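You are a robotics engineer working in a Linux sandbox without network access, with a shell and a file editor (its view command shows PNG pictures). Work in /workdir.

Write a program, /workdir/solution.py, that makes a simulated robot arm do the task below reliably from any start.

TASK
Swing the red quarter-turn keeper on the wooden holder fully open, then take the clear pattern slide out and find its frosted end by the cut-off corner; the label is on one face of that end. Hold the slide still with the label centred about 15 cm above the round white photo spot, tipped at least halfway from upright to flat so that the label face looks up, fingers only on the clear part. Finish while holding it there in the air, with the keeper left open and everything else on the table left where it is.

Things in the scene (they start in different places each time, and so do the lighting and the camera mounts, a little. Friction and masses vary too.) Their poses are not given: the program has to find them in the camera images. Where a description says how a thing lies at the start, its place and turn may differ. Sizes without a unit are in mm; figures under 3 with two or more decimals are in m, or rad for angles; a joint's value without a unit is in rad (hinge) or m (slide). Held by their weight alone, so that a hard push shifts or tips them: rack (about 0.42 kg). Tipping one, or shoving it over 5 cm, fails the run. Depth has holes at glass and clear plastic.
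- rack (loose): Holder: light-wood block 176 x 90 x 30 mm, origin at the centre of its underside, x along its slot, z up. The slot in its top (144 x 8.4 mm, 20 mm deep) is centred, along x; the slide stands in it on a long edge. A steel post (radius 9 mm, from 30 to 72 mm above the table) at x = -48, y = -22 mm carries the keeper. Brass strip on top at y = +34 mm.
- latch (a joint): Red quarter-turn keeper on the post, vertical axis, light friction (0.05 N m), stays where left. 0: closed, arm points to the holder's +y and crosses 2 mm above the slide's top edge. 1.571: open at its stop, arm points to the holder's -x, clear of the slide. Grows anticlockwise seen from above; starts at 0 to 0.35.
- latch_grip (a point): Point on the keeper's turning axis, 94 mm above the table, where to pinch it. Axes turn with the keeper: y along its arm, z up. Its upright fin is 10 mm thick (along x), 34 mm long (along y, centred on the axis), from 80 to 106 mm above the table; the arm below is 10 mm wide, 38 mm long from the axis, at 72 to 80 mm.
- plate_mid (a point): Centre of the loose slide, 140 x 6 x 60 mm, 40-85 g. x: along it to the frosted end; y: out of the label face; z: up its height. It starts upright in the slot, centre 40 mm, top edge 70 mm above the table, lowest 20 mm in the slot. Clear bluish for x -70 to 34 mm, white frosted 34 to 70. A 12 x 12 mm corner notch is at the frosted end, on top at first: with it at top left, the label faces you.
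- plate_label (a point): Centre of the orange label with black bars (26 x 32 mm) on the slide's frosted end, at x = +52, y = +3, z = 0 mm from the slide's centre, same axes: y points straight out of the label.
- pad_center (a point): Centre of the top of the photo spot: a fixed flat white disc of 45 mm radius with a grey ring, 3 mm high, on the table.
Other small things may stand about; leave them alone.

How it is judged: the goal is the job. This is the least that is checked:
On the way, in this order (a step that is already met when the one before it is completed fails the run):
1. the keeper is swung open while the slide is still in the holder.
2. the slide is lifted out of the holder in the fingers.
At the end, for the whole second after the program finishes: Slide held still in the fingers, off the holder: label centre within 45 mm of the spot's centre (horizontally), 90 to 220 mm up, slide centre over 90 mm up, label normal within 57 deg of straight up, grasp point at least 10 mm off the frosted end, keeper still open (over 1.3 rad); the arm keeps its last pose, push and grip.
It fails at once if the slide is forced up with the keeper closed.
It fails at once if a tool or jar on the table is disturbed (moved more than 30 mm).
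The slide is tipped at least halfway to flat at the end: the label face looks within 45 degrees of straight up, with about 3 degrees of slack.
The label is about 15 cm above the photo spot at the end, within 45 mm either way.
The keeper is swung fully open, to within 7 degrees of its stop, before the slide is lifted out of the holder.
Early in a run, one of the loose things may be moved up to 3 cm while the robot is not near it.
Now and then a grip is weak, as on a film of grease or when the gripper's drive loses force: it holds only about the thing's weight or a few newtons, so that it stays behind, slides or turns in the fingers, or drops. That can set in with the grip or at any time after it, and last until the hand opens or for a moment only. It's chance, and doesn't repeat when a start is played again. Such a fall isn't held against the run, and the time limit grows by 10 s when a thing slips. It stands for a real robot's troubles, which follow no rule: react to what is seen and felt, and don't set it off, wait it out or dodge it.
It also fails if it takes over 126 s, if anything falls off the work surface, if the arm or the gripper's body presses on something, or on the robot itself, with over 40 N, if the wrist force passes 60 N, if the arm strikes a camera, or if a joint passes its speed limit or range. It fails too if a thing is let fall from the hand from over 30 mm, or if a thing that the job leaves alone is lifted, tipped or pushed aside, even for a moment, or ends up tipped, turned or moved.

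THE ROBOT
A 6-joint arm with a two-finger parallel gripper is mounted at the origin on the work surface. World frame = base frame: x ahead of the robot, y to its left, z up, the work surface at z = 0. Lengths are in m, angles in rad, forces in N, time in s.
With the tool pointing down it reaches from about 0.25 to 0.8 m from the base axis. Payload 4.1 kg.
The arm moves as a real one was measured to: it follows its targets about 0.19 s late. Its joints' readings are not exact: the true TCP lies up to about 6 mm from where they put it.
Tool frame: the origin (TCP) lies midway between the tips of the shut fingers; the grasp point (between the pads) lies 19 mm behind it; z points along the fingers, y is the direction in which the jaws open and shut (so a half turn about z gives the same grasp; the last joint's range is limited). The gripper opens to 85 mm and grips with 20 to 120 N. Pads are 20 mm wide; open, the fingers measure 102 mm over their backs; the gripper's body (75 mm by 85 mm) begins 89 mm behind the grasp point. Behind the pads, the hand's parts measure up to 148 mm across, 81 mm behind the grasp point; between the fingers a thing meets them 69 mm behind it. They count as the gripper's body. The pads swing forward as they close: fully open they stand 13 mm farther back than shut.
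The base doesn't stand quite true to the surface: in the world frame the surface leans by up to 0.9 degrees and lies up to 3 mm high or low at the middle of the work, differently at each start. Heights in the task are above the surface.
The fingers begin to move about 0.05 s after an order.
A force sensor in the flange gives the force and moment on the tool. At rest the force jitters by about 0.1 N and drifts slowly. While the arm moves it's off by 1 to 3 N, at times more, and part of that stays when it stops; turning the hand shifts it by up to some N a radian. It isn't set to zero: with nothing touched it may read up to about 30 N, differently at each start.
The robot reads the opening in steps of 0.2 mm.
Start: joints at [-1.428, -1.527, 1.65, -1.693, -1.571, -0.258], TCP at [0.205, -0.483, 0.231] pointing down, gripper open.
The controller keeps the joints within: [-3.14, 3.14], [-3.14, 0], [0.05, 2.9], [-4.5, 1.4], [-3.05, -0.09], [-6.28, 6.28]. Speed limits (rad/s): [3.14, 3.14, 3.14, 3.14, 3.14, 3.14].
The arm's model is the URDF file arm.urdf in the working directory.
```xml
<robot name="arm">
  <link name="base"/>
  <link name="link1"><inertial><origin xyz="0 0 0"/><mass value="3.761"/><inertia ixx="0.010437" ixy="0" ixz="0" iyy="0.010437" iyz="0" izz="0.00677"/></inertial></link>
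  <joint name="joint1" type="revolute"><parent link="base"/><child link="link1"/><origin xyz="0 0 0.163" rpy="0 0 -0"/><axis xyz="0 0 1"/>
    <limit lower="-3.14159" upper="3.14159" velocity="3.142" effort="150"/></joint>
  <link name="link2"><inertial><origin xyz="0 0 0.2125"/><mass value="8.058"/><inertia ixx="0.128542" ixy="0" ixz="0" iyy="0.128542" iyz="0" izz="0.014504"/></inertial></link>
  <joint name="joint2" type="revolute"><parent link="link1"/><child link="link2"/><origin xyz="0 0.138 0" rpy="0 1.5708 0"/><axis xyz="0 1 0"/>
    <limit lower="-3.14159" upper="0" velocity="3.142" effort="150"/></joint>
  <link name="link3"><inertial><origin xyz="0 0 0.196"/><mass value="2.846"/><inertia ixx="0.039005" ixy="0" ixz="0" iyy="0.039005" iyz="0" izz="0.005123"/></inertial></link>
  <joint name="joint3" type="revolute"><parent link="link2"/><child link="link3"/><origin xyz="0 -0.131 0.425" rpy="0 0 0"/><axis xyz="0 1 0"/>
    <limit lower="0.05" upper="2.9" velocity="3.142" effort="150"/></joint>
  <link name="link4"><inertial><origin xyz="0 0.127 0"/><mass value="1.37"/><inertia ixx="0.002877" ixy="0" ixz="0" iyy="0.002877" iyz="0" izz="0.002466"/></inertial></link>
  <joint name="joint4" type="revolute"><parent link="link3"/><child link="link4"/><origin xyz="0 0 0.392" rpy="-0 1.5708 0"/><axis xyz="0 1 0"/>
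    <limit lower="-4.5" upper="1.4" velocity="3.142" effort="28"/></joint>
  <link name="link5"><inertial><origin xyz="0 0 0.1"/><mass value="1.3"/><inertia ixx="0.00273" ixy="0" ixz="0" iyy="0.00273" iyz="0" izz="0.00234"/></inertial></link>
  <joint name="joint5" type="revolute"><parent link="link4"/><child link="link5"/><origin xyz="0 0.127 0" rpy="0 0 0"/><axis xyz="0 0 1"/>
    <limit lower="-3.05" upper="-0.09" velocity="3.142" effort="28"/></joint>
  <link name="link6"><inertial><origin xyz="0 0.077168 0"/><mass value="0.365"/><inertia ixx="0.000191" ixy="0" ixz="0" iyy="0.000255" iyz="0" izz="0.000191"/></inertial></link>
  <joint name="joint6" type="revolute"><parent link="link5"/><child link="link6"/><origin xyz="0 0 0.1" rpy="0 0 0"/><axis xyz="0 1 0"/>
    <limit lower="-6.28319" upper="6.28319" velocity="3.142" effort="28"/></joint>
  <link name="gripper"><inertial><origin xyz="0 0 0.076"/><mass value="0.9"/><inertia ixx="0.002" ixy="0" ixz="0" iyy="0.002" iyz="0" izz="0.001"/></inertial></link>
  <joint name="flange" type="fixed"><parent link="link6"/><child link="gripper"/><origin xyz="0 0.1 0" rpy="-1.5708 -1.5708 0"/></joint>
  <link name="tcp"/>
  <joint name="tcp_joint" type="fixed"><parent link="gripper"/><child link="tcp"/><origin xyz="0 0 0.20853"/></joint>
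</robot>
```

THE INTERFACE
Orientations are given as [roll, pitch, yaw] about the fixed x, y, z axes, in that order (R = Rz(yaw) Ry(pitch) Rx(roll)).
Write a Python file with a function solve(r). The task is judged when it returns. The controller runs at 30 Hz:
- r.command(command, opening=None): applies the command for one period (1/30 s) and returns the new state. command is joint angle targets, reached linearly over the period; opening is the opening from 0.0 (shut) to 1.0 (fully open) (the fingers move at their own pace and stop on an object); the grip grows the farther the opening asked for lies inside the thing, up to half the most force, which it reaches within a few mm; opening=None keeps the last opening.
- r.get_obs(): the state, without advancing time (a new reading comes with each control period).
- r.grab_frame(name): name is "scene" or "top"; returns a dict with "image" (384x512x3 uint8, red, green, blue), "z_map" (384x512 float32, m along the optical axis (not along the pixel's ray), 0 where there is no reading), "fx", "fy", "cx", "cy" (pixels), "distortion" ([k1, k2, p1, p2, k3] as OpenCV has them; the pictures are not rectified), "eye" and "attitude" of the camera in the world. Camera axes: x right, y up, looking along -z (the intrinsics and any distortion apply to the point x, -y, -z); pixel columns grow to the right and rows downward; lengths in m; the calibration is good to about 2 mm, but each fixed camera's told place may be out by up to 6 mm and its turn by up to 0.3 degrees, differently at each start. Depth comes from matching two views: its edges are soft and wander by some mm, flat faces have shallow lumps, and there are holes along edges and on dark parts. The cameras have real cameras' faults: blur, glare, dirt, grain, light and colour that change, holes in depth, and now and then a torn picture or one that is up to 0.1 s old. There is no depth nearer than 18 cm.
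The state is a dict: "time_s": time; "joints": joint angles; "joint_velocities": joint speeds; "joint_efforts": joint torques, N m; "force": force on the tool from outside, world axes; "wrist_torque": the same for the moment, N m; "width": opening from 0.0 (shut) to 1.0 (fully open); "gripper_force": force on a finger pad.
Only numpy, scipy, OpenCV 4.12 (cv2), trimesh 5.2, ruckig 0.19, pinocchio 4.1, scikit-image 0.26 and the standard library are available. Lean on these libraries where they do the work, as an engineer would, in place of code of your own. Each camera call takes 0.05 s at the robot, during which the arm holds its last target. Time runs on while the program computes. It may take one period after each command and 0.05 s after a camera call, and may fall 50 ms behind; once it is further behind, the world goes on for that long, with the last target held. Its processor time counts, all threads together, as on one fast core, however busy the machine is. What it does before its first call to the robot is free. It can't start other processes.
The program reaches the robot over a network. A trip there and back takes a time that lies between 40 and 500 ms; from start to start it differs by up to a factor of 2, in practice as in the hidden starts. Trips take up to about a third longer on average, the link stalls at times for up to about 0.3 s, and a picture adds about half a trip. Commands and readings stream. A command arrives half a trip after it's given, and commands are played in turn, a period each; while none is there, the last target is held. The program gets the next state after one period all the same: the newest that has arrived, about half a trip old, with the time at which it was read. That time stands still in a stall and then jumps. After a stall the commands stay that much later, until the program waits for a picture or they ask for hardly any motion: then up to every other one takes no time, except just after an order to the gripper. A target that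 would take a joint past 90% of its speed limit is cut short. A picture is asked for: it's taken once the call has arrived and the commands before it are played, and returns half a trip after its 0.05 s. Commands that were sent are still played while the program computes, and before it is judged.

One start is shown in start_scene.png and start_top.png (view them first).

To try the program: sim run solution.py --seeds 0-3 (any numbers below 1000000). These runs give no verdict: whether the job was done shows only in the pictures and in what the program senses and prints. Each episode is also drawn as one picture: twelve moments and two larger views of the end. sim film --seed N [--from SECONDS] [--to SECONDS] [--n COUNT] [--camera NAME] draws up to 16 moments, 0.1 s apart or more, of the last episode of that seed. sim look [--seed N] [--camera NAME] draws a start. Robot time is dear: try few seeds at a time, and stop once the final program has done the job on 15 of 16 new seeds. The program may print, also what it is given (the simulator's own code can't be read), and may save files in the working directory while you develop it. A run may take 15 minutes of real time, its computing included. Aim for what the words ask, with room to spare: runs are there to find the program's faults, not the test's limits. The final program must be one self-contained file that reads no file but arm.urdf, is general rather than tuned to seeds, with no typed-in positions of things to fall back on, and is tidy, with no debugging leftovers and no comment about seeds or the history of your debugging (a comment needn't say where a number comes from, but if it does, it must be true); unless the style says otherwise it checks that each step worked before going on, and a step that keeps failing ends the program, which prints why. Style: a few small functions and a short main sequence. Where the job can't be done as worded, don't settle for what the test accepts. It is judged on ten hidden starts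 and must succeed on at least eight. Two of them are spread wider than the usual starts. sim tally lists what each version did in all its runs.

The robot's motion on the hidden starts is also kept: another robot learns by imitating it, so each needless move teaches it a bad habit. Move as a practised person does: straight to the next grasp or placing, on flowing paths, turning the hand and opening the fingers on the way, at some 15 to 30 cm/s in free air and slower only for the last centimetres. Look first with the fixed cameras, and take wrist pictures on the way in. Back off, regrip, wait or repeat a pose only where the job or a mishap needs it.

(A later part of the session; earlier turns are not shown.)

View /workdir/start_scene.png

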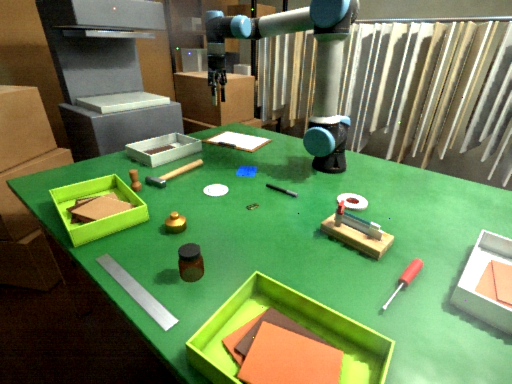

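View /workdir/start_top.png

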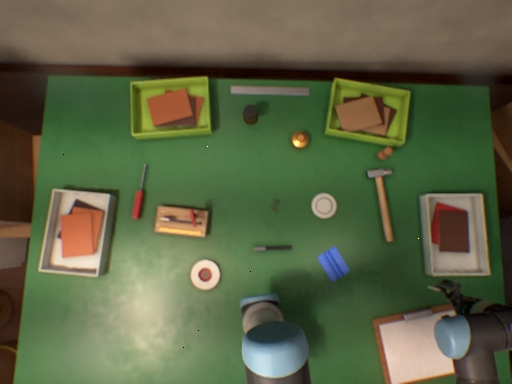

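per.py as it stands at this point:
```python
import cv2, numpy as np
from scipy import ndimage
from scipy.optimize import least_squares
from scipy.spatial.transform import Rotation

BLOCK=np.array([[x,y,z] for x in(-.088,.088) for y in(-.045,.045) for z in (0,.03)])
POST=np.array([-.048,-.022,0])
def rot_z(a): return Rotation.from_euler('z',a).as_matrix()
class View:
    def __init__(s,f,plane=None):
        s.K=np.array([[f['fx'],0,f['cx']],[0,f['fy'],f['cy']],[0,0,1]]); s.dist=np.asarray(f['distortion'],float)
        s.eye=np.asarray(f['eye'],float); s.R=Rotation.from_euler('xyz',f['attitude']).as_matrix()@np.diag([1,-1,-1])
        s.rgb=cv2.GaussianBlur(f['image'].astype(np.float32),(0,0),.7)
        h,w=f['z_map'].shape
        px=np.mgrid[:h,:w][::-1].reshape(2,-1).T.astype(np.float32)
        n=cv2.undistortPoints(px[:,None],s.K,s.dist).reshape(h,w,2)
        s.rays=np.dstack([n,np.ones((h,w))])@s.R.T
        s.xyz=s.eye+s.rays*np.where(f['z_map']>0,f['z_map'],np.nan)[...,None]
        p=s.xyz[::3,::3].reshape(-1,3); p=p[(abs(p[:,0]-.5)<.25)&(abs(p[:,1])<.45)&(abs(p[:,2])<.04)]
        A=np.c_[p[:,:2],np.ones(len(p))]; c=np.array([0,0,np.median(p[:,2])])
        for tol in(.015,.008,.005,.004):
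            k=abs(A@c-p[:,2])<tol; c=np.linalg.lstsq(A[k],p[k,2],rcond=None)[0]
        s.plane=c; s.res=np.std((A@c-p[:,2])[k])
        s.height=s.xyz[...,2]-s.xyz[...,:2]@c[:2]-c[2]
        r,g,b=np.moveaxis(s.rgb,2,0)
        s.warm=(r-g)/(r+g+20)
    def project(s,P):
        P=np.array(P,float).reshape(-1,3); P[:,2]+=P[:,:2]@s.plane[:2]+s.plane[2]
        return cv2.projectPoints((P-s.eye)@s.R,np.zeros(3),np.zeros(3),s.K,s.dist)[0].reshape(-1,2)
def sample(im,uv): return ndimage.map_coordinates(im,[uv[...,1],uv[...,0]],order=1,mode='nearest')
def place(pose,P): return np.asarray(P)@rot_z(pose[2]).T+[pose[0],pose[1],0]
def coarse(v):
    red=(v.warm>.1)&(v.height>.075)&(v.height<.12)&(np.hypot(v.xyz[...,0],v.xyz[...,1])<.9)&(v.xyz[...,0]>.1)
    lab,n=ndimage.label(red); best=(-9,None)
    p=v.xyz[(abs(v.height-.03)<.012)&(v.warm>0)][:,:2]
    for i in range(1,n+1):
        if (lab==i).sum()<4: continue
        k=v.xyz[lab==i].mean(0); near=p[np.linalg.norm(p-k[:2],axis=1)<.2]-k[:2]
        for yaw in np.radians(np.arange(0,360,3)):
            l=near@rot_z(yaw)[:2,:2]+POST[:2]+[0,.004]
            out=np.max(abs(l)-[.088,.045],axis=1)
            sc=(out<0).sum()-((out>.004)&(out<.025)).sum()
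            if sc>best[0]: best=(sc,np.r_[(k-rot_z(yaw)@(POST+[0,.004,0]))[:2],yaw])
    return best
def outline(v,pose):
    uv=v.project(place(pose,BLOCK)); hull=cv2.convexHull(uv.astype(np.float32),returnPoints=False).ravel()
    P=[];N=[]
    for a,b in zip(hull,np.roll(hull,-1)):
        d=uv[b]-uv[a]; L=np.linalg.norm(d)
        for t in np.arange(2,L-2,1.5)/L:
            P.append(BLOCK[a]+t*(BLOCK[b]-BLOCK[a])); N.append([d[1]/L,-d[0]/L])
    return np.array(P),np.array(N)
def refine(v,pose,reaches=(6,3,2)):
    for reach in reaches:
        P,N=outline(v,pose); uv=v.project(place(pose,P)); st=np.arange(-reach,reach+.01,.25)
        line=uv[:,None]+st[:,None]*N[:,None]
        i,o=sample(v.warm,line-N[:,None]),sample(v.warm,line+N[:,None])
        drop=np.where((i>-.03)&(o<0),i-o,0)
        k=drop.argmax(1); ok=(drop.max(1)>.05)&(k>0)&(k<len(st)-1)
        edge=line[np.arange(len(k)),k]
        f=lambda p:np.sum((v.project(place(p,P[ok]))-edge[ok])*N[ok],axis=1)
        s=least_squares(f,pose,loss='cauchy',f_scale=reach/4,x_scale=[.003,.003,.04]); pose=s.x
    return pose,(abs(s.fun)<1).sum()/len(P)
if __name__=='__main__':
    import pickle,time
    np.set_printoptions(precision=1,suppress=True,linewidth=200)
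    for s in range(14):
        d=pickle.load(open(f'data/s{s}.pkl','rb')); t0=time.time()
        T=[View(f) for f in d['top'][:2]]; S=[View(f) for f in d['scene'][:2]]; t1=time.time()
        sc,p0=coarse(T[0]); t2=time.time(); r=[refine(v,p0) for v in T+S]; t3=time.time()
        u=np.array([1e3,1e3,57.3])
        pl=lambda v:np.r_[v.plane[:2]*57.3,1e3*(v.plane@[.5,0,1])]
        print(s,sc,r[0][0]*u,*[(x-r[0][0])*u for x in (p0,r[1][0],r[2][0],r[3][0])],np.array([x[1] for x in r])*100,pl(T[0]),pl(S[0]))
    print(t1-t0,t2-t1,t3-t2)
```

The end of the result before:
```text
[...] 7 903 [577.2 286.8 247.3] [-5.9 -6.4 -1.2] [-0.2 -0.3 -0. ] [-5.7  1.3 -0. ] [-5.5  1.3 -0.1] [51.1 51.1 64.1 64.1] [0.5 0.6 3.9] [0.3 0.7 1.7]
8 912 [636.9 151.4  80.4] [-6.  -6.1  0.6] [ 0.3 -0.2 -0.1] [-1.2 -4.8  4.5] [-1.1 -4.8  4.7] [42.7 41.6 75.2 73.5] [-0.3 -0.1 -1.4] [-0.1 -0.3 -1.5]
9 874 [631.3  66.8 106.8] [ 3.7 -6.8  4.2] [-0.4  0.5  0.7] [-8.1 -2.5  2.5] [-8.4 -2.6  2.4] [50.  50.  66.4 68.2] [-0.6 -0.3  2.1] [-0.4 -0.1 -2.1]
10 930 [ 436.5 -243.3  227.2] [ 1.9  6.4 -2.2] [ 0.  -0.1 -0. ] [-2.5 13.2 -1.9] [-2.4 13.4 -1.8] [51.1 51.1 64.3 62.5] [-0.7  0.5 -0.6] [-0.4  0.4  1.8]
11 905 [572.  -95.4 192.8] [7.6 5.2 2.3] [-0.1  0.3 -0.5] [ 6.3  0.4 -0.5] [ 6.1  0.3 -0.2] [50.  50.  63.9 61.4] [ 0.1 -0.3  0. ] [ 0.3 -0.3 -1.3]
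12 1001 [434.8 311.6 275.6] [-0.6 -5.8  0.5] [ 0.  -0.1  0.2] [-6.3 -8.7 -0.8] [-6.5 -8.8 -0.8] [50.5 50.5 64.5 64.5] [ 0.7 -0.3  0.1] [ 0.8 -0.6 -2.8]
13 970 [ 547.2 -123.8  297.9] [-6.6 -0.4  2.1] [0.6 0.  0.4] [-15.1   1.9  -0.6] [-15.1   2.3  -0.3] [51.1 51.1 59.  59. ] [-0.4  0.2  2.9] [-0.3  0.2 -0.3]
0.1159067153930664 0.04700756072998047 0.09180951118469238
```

```bash
cd /workdir; cat > v3.py <<'E'
from per import *
import pickle,sys
rows=[]
for s in map(int,sys.argv[1:]):
    d=pickle.load(open(f'data/s{s}.pkl','rb')); row=[]
    T=View(d['top'][0]); S=View(d['scene'][0]); p0=coarse(T)[1]
    for v,f in((T,d['top'][0]),(S,d['scene'][0])):
        p=refine(v,p0)[0]; c=v.project(place(p,[0,0,.03]))[0].astype(int); h=40 if v is T else 50; k=400/(2*h)
        for im in (f['image'][...,::-1],cv2.applyColorMap(np.clip(v.warm*300+128,0,255).astype(np.uint8),cv2.COLORMAP_TURBO)):
            im=cv2.resize(im[c[1]-h:c[1]+h,c[0]-h:c[0]+h],(400,400),interpolation=cv2.INTER_CUBIC)
            for q in v.project(place(p,outline(v,p)[0])): cv2.circle(im,tuple(np.round((q-c+h+.5)*k-.5).astype(int).tolist()),1,(255,0,255),-1)
            row.append(im)
    rows.append(np.hstack(row))
cv2.imwrite('pics/a.png',np.vstack(rows))
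E
python v3.py 1 3 6 8
```

View /workdir/pics/a.png

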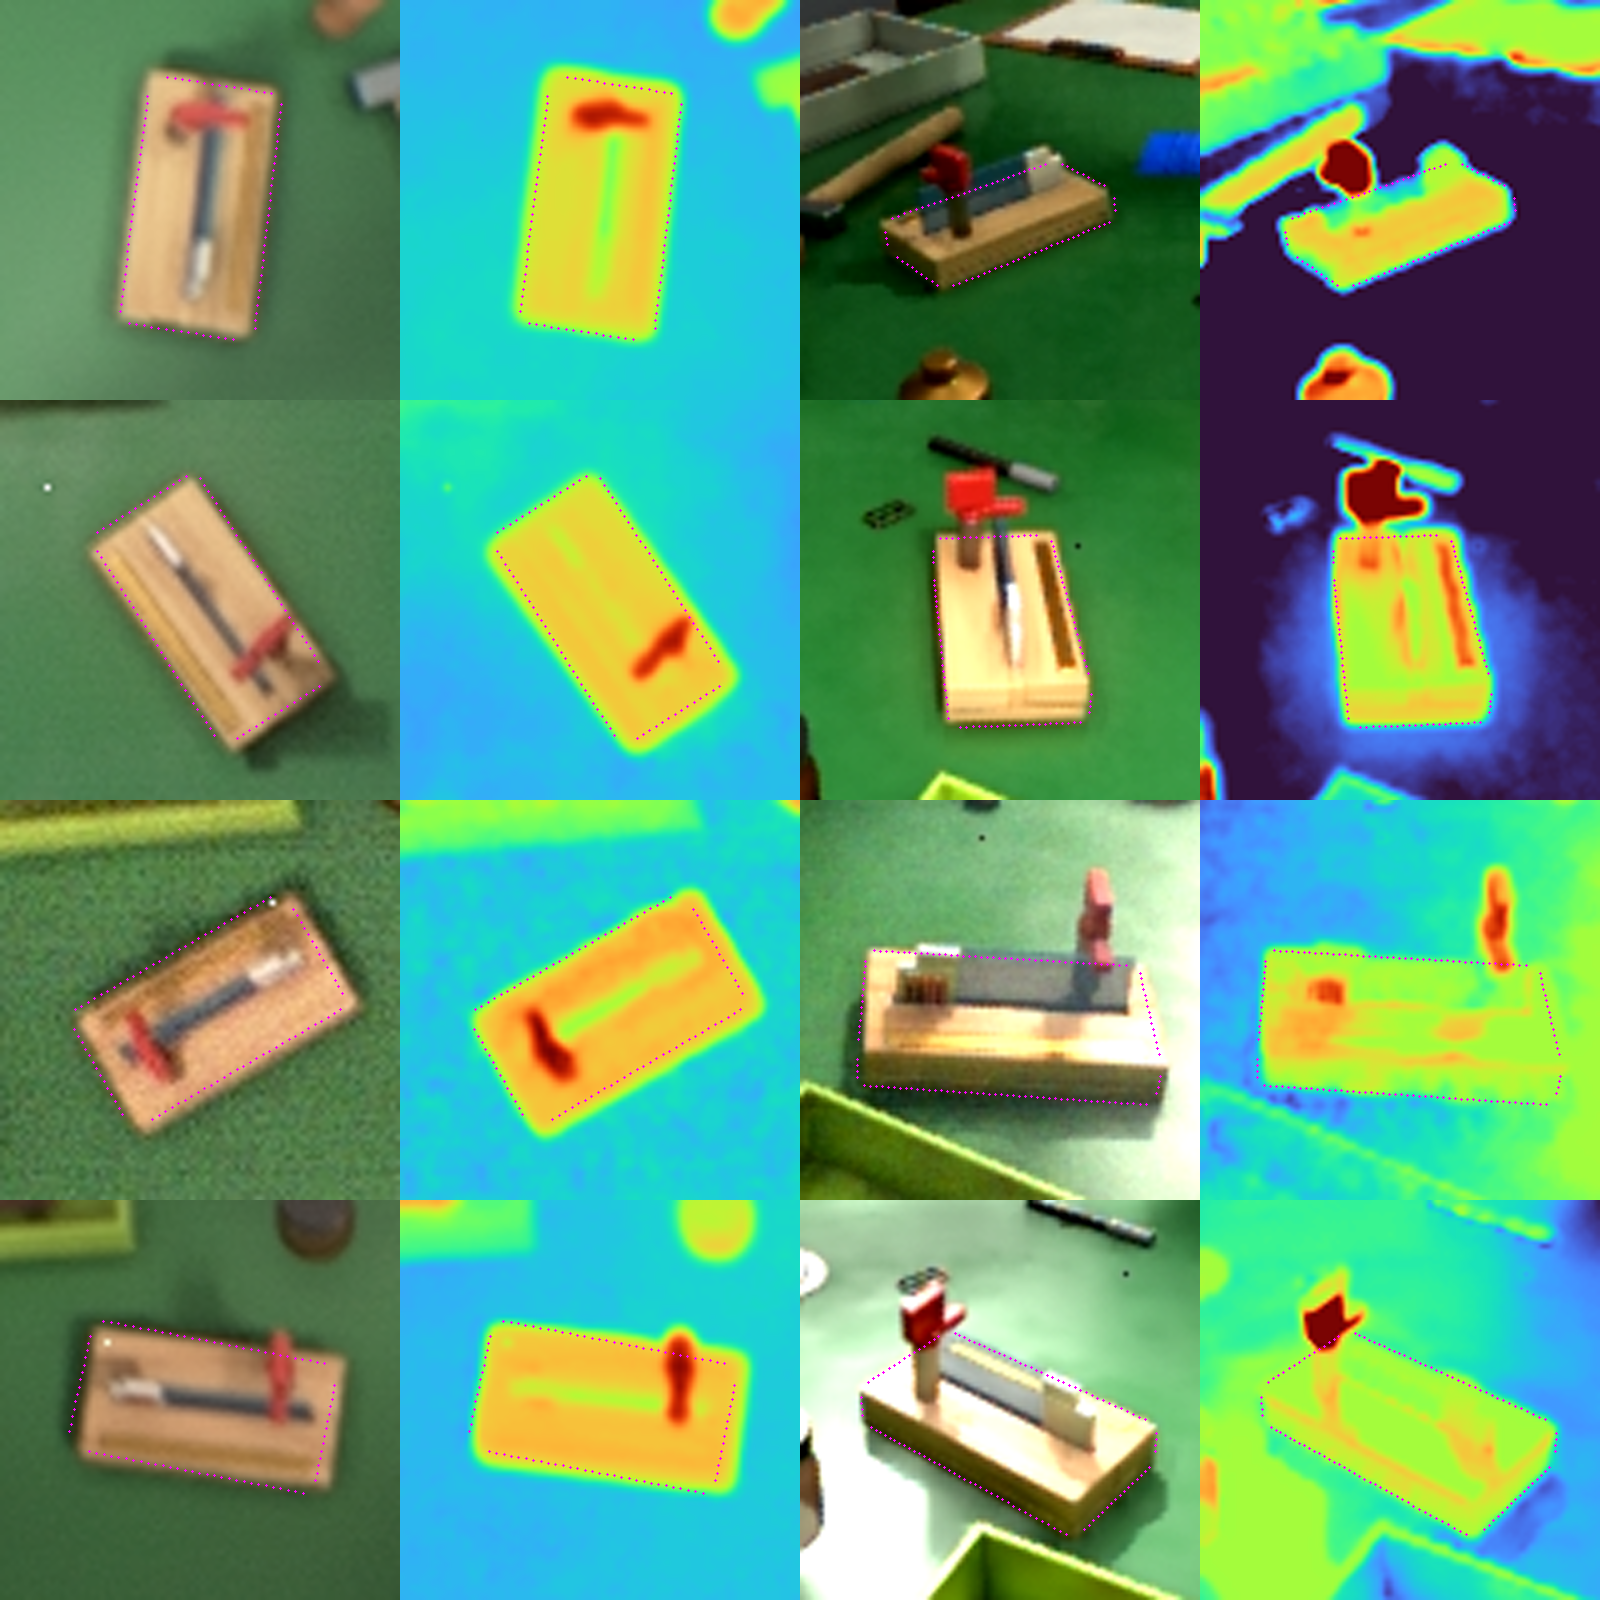

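```bash
cd /workdir; python - <<'E'
s=open('per.py').read()
a=s.index('def refine'); b=s.index("if __name__")
s=s[:a]+'''import os
WL=float(os.environ.get('WL',0))
def refine(v,pose,reaches=(6,3,2)):
    for reach in reaches:
        P,N=outline(v,pose); uv=v.project(place(pose,P)); st=np.arange(-reach,reach+.01,.25)
        line=uv[:,None]+st[:,None]*N[:,None]
        d=np.array([sample(v.rgb[...,c],line-N[:,None])-sample(v.rgb[...,c],line+N[:,None]) for c in range(3)])
        drop=d[0]-d[1]; drop=np.where(drop>4,drop+WL*np.linalg.norm(d,axis=0),0)
        drop*=sample(v.warm,line+2*N[:,None])<.02
        k=drop.argmax(1); ok=(drop.max(1)>10)&(k>0)&(k<len(st)-1)
        edge=line[np.arange(len(k)),k]
        f=lambda p:np.r_[np.sum((v.project(place(p,P[ok]))-edge[ok])*N[ok],axis=1)+p[3],p[3]]
        s=least_squares(f,np.r_[pose,0],loss='soft_l1' if reach>5 else 'cauchy',f_scale=reach/4,x_scale=[.003,.003,.04,1]); pose=s.x[:3]
    return pose,(abs(s.fun)<1).sum()/len(P),s.x[3]
'''+s[b:].replace("pl(T[0]),pl(S[0]))","np.array([x[2] for x in r]))")
open('per.py','w').write(s)
E
for w in 0 0.3; do WL=$w OMP_NUM_THREADS=1 python per.py; done
```

```text
0 985 [571.2 122.6 178.6] [-1.1 -1.5 -1.6] [-0.3 -0.1  0. ] [-12.1  -2.8   0.5] [-11.8  -3.    0.5] [100.  101.1  78.4  76.3] [0.5 0.5 0.4 0.5]
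1 909 [ 519.3 -242.1  170.5] [ 0.   2.4 -2.5] [ 0.1  0.1 -0.1] [ 8.6 -3.7  0.4] [ 8.6 -4.1  0.1] [101.1 101.1  75.3  71.6] [ 0.4  0.4 -0.  -0. ]
2 999 [563.6 125.6 210.8] [-1.4 -1.8 -0.8] [ 0.3 -0.   0.1] [-6.6  2.   1.3] [-6.7  1.8  1.3] [101.1 101.1  92.   94.3] [0.5 0.5 0.1 0.2]
3 955 [575.8 136.3  37.1] [-5.6 -1.8 -1.1] [-0.1 -0.  -0. ] [-1.3  2.5  0.8] [-1.5  2.5  0.8] [101.1 101.1  93.5  93.5] [0.6 0.5 0.7 0.7]
4 907 [ 516.4 -234.3  192.4] [ 1.4  3.8 -0.4] [-0.1 -0.2 -0.2] [ 2.  -1.6  1.7] [ 3.1 -1.8  0.9] [101.1 101.1  70.   77.1] [0.4 0.4 0.6 0.5]
5 1028 [ 409.8 -242.2  289.5] [-2.2 -0.6 -1.5] [-0.1 -0.1 -0. ] [ 6.5 -0.5  0.5] [ 6.2 -0.1  0.6] [101.1 101.1  94.4  93. ] [0.6 0.6 0.  0. ]
6 908 [611.2 262.8 300.9] [-1.1 -2.7  2.1] [-0.4 -0.2  0.1] [-0.3 -1.1 -2.3] [-1.3 -1.3 -0.7] [101.1 101.1  73.4  72.4] [0.7 0.8 0.9 0.7]
7 903 [572.8 286.6 247.2] [-1.4 -6.1 -1.2] [-0.1  0.   0.1] [-2.3  1.9 -0.2] [-2.4  2.  -0.2] [101.1 101.1  81.7  78.6] [ 0.5  0.4 -0.3 -0.3]
8 912 [636.9 145.7  84.5] [-5.9 -0.5 -3.5] [0.1 0.1 0.2] [-0.3  0.4  0.8] [-0.1  0.5  0.8] [96.6 96.6 84.1 83.2] [0.6 0.6 0.4 0.3]
9 874 [635.6  63.7 107.6] [-0.6 -3.7  3.4] [0.1 0.5 0.2] [-10.7   0.2   0.4] [-11.   -0.    0.3] [97.7 97.7 85.  84.1] [0.8 0.9 0.2 0.2]
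10 930 [ 435.9 -236.8  227.5] [ 2.5 -0.2 -2.5] [ 0.  -0.2 -0. ] [2.3 5.2 0.1] [2.6 5.2 0.2] [101.1 101.1  75.   78.6] [0.5 0.4 0.4 0.4]
11 905 [575.3 -90.9 192.3] [4.2 0.6 2.7] [ 0.9 -0.2 -0.3] [ 7.2 -1.7  1.8] [ 6.4 -1.7  1.6] [101.1 101.1  63.9  62.7] [0.9 0.8 0.2 0.1]
12 1001 [431.6 307.  275.2] [ 2.6 -1.3  0.8] [ 0.   0.  -0.1] [-1.2 -4.9 -0. ] [-1.2 -4.8  0. ] [101.1 101.1  89.1  88.2] [0.5 0.5 0.2 0.2]
13 970 [ 540.9 -122.2  297.6] [-0.3 -2.   2.4] [ 0.1 -0.2  0.3] [-8.4  0.   0.5] [-8.3 -0.3  0.1] [100.  101.1  91.6  91.6] [0.6 0.7 0.1 0.2]
0.09579586982727051 0.03494858741760254 0.07164263725280762
0 985 [570.2 122.8 178.5] [-0.1 -1.7 -1.5] [-0. -0. -0.] [-11.5  -3.4   0.6] [-11.6  -3.5   0.6] [101.1 101.1  79.4  79.4] [0.2 0.2 0.3 0.3]
1 909 [ 519.3 -242.   170.4] [ 0.1  2.3 -2.4] [-0.   0.  -0.1] [ 5.9 -4.1  0.6] [ 5.7 -4.6  0.3] [101.1 101.1  82.7  81.5] [ 0.   0.  -0.3 -0.3]
2 999 [563.7 125.5 211. ] [-1.5 -1.7 -1. ] [ 0.  -0.  -0.1] [-8.9  1.1  0.7] [-9.   1.1  0.7] [101.1 101.1  97.7  96.6] [0.2 0.3 0.1 0.1]
3 955 [575.6 136.6  37.1] [-5.4 -2.1 -1.1] [-0. -0. -0.] [-2.2  3.2  0.2] [-2.4  3.   0.3] [101.1 101.1  96.8  96.8] [0.2 0.2 0.3 0.4]
4 907 [ 516.3 -235.1  192.1] [ 1.5  4.5 -0.1] [-0.1 -0.1  0.1] [ 2.1 -0.8  3.1] [ 2.9 -1.5  1.2] [100.  100.   70.   74.6] [-0.1 -0.1  0.8  0.5]
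5 1028 [ 409.6 -241.   289.7] [-2.  -1.7 -1.6] [ 0.  -0.1  0. ] [ 7.4 -1.7  1. ] [ 7.  -1.6  1. ] [101.1 101.1  94.4  95.8] [0.3 0.3 0.1 0.1]
6 908 [610.9 262.5 301.4] [-0.9 -2.4  1.6] [ 0.   0.1 -0. ] [-1.8 -1.1 -1.6] [-1.2 -0.8 -1.4] [101.1 101.1  76.6  74.8] [0.4 0.4 0.6 0.5]
7 903 [572.7 286.8 247.4] [-1.3 -6.3 -1.4] [-0.1 -0.1 -0. ] [-2.6  1.3 -0.4] [-2.5  1.4 -0.4] [101.1 101.1  90.1  90.1] [ 0.  -0.  -0.4 -0.4]
8 912 [636.4 145.   84.7] [-5.4  0.3 -3.7] [-0.  -0.1 -0. ] [1.8 1.1 1. ] [1.7 0.9 1. ] [97.8 97.8 85.  85. ] [0.3 0.3 0.2 0.2]
9 874 [635.9  64.  107.3] [-0.9 -4.   3.7] [0.2 0.1 0.3] [-10.2   0.1   1.2] [-10.5  -0.1   1.3] [97.7 97.7 78.7 77.6] [0.4 0.4 0.3 0.3]
10 930 [ 435.7 -236.7  227.6] [ 2.6 -0.3 -2.6] [-0.1 -0.1 -0. ] [4.4 7.2 0.7] [4.8 7.6 0.7] [101.1 101.1  87.5  87.5] [0.3 0.3 0.2 0.2]
11 905 [575.3 -91.7 192.4] [4.3 1.5 2.6] [ 1.1  0.1 -0.2] [ 4.1 -1.3  1.1] [ 1.8 -1.9  1. ] [101.1 101.1  68.7  74.7] [0.4 0.3 0.1 0.1]
12 1001 [431.9 306.4 275.3] [ 2.3 -0.6  0.8] [ 0.1 -0.   0.1] [-0.6 -4.4  0.2] [-0.6 -4.4  0.2] [101.1 101.1  90.   90. ] [0.1 0.2 0.2 0.2]
13 970 [ 540.9 -121.4  297.8] [-0.3 -2.8  2.2] [ 0.  -0.1  0.1] [-9.2 -1.5  1.1] [-9.4 -1.6  1.1] [101.1 101.1  88.   91.6] [ 0.3  0.3 -0.   0. ]
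0.09897780418395996 0.03519630432128906 0.06350851058959961
```

```bash
cd /workdir; cat > exp1.py <<'E'
import sys; sys.path.insert(0,'/workdir')
import pickle,time,os
os.environ['WL']='0.2'
from per import *
import pinocchio as pin, ruckig
from scipy.interpolate import BSpline
M=pin.buildModelFromUrdf('/workdir/arm.urdf'); D=M.createData(); TCP=M.getFrameId('tcp')
def fk(q): pin.framesForwardKinematics(M,D,q); return D.oMf[TCP].copy()
def ik(T,q):
    q=q.copy()
    for _ in range(60):
        e=pin.log6(fk(q).actInv(T)).vector
        if abs(e).max()<1e-6: return q
        J=pin.computeFrameJacobian(M,D,q,TCP); dq=np.linalg.solve(J.T@J+1e-4*np.eye(6),J.T@e); q+=dq/max(1,abs(dq).max()/.4)
def down(p,yaw): return pin.SE3(rot_z(yaw)@np.diag([1.,-1,-1]),np.array(p,float))
class A:
    def __init__(s,r): s.r=r; s.q=r.get_obs()['joints'].copy(); s.gap=.085; s.log=[]; s.frames=[]; s.tag=''
    def step(s,q):
        s.q=q; o=s.r.command(q,s.gap/.085); s.log.append((s.tag,q,s.gap,o)); return o
    def hold(s,t):
        for _ in range(int(t*30)): o=s.step(s.q)
        return o
    def jaw(s,g,v=.06):
        for x in np.linspace(s.gap,g,int(abs(g-s.gap)/v*30)+2)[1:]: s.gap=x; s.step(s.q)
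    def move(s,*Ts,v=.25,gap=None):
        Q=[s.q]
        for T in Ts: Q.append(ik(T,Q[-1]))
        k=min(2,len(Q)-1); sp=BSpline(np.r_[[0]*k,np.linspace(0,1,len(Q)-k+1),[1]*k],np.array(Q),k)
        u=np.linspace(0,1,120); q=sp(u); p=np.array([fk(x).translation for x in q])
        c=np.r_[0,np.cumsum(np.hypot(np.linalg.norm(np.diff(p,axis=0),axis=1)/v,abs(np.diff(q,axis=0)).max(1)/1.4))]
        i=ruckig.InputParameter(1); i.target_position=[c[-1]]; i.max_velocity=[1]; i.max_acceleration=[2.5]; i.max_jerk=[12]
        tr=ruckig.Trajectory(1); ruckig.Ruckig(1).calculate(i,tr); g0=s.gap
        for t in np.arange(1/30,tr.duration+1/30,1/30):
            x=tr.at_time(min(t,tr.duration))[0][0]
            if gap is not None: s.gap=g0+(gap-g0)*x/c[-1]
            s.step(sp(np.interp(x,c,u)))
    def pics(s,tag):
        fs=[s.r.grab_frame(n) for n in('top','scene')]; s.frames.append((tag,s.q,s.r.get_obs(),fs)); return [View(f) for f in fs]
def solve(r):
    np.set_printoptions(precision=1,suppress=True,linewidth=200); U=np.array([1e3,1e3,57.3])
    a=A(r); T,S=a.pics('start'); p0=coarse(T)[1]; pt=refine(T,p0)[0]; ps=refine(S,pt)[0]
    pose=np.r_[(pt[:2]+ps[:2])/2,pt[2]]; pl=(T.plane+S.plane)/2; pl[2]-=pl@[.5,0,1]*.7
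    def at(P,pose): p=place(pose,P); p[2]+=pl@[p[0],p[1],1]; return p
    print(pt*U,ps*U)
    y0=np.arctan2(*fk(a.q).rotation[1::-1,0]); yaw=pose[2]+.17+np.pi/2; yaw=y0+(yaw-y0+np.pi/2)%np.pi-np.pi/2
    a.tag='go'; a.move(down(at(POST+[0,0,.135],pose),yaw),gap=.045); a.hold(.4); T,S=a.pics('hover')
    ps2=refine(S,ps,(12,6,3,2))[0]; print('hover',(ps2-ps)*U); pose=pose+ps2-ps
    a.tag='down'; a.move(down(at(POST+[0,0,.085],pose),yaw),v=.12); a.hold(.8); a.pics('low')
    a.tag='pinch'; a.jaw(.004,.04); o=a.hold(.9); T,S=a.pics('pinched'); ps3=refine(S,ps2)[0]; print('pinch',o['width']*85,o['gripper_force'],(ps3-ps2)*U)
    yaw+=1.571-.17+.02
    a.tag='turn'; a.move(down(at(POST+[0,0,.085],pose),yaw)); o=a.hold(.9); T,S=a.pics('turned'); ps4=refine(S,ps3)[0]; print('turn',o['width']*85,o['gripper_force'],(ps4-ps3)*U)
    a.tag='open'; a.jaw(.05,.15); a.hold(.2)
    a.tag='toslide'; a.move(*[down(at(P,pose),yaw) for P in([-.02,-.018,.09],[.005,0,.09],[.005,0,.042])],v=.15); a.hold(.2)
    a.tag='grip'; a.jaw(0,.06); o=a.hold(.9); T,S=a.pics('gripped'); print('grip',o['width']*85,o['gripper_force'],(refine(S,ps4)[0]-ps4)*U)
    a.tag='lift'; a.move(*[down(at([.005,0,z],pose),yaw) for z in(.08,.12,.16)]); o=a.hold(.9); a.pics('lifted'); print('lift',o['width']*85,o['gripper_force'])
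    fn='/workdir/data/e_%d.pkl'%(time.time()*1e6); pickle.dump(dict(log=a.log,frames=a.frames,pl=pl),open(fn,'wb')); print(fn)
E
cat > run.sh <<'E'
#!/bin/bash
# run.sh prog seeds prefix
sim run $1 --seeds $2 > c.log; cat c.log
python - $3 <<'P'
import re,os,sys
for b in re.split(r'(?m)^seed ',open('c.log').read())[1:]:
    m=re.search(r'/workdir/data/\S+pkl',b)
    if m: os.rename(m.group(0),'data/%s%s.pkl'%(sys.argv[1],b.split(':')[0]))
P
E
chmod +x run.sh; ./run.sh exp1.py 0-3 e; ls pics
```

```text
seed 0: ran (26.5 s, 0.53 s of it while the program computed)
  peaks (forces smoothed over 0.04 s; joint_speed as a share of its limit): {'wrist_N': 4.75, 'joint_speed': 0.44}
  printed:
    [570.2 122.8 178.5] [558.7 119.6 179. ]
    hover [0.4 0.2 0.2]
    pinch 6.391920374707259 59.27160230473419 [-1.7 -0.5 -0.2]
    turn 6.391920374707259 58.87747085240562 [ 6.6 -9.8 11.7]
    grip 2.950117096018735 60.62916789206611 [ -1.1   9.2 -11.9]
    lift 2.950117096018735 60.30130464132526
    /workdir/data/e_1799220479137947.pkl
seed 1: ran (29.85 s, 0.58 s of it while the program computed)
  peaks (forces smoothed over 0.04 s; joint_speed as a share of its limit): {'wrist_N': 6.04, 'joint_speed': 0.44}
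  printed:
    [ 519.4 -242.1  170.4] [ 526.  -246.6  170.8]
    hover [-0.7  0.4  0.2]
    pinch 6.391920374707259 59.72644537663058 [-4.  -2.3  1.5]
    turn 6.391920374707259 59.62511692183767 [8.9 0.6 5.3]
    grip 2.950117096018735 60.525169372558594 [ 0.7  7.6 -6.4]
    lift 2.950117096018735 60.27277978080065
    /workdir/data/e_1799220483961303.pkl
seed 2: ran (29.45 s, 0.55 s of it while the program computed)
  peaks (forces smoothed over 0.04 s; joint_speed as a share of its limit): {'wrist_N': 3.94, 'joint_speed': 0.44}
  printed:
    [563.8 125.7 211. ] [555.4 126.8 211.8]
    hover [0.1 0.1 0.1]
    pinch 6.146077283372365 60.80095273398911 [ 0.2  0.5 -0.2]
    turn 6.146077283372365 60.67547198385 [ 4.7 -3.4  7.1]
    grip 2.7042740046838407 60.563303567837465 [-3.2  4.5 -6.4]
    lift 2.7042740046838407 60.174130449668155
    /workdir/data/e_1799220478811690.pkl
seed 3: ran (26.42 s, 0.57 s of it while the program computed)
  peaks (forces smoothed over 0.04 s; joint_speed as a share of its limit): {'wrist_N': 4.04, 'joint_speed': 0.43}
  printed:
    [575.6 136.5  37.1] [573.4 139.3  37.7]
    hover [-0.1  0.1 -0.2]
    pinch 6.146077283372365 60.78684246749617 [-1.6 -2.1 -0. ]
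    turn 6.146077283372365 60.62459323569783 [-1.1 -0.4  0.6]
    grip 2.7042740046838407 60.69418787956238 [-0.1  0.1  0.1]
    lift 2.7042740046838407 60.304691791534424
    /workdir/data/e_1799220475725328.pkl
seed 0 drawn, picture: /workdir/pics/film_18_0.png
seed 1 drawn, picture: /workdir/pics/film_18_1.png
seed 2 drawn, picture: /workdir/pics/film_18_2.png
seed 3 drawn, picture: /workdir/pics/film_18_3.png
4 run
a.png
b.png
film_18_0.png
film_18_1.png
film_18_2.png
film_18_3.png
look_1.png
look_2.png
look_3.png
look_4.png
```

View /workdir/pics/film_18_0.png

```bash
cd /workdir; cat > v4.py <<'E'
from exp1 import *
rows=[]
for s in sys.argv[2:]:
    d=pickle.load(open(f'data/e{s}.pkl','rb')); row=[]
    for tag,q,o,fs in d['frames']:
        if tag not in ('hover','low','turned','gripped'): continue
        f=fs[int(sys.argv[1])]; v=View(f); v.plane=np.zeros(3); T=fk(q); h=50; k=4
        c=v.project(T.translation)[0].astype(int)
        im=cv2.resize(f['image'][c[1]-h:c[1]+h,c[0]-h:c[0]+h,::-1],(400,400),interpolation=cv2.INTER_CUBIC)
        g=o['width']*.085/2
        for p in v.project([T.act(np.array([x,y,0])) for x in(-.01,.01) for y in(-g,g)]): cv2.circle(im,tuple(np.round((p-c+h+.5)*k-.5).astype(int).tolist()),2,(255,0,255),-1)
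        row.append(im)
    rows.append(np.hstack(row))
cv2.imwrite('pics/a.png',np.vstack(rows))
E
python v4.py 0 0 1 2 3; cp pics/a.png pics/b.png; python v4.py 1 0 1 2 3
```

View /workdir/pics/a.png

View /workdir/pics/b.png

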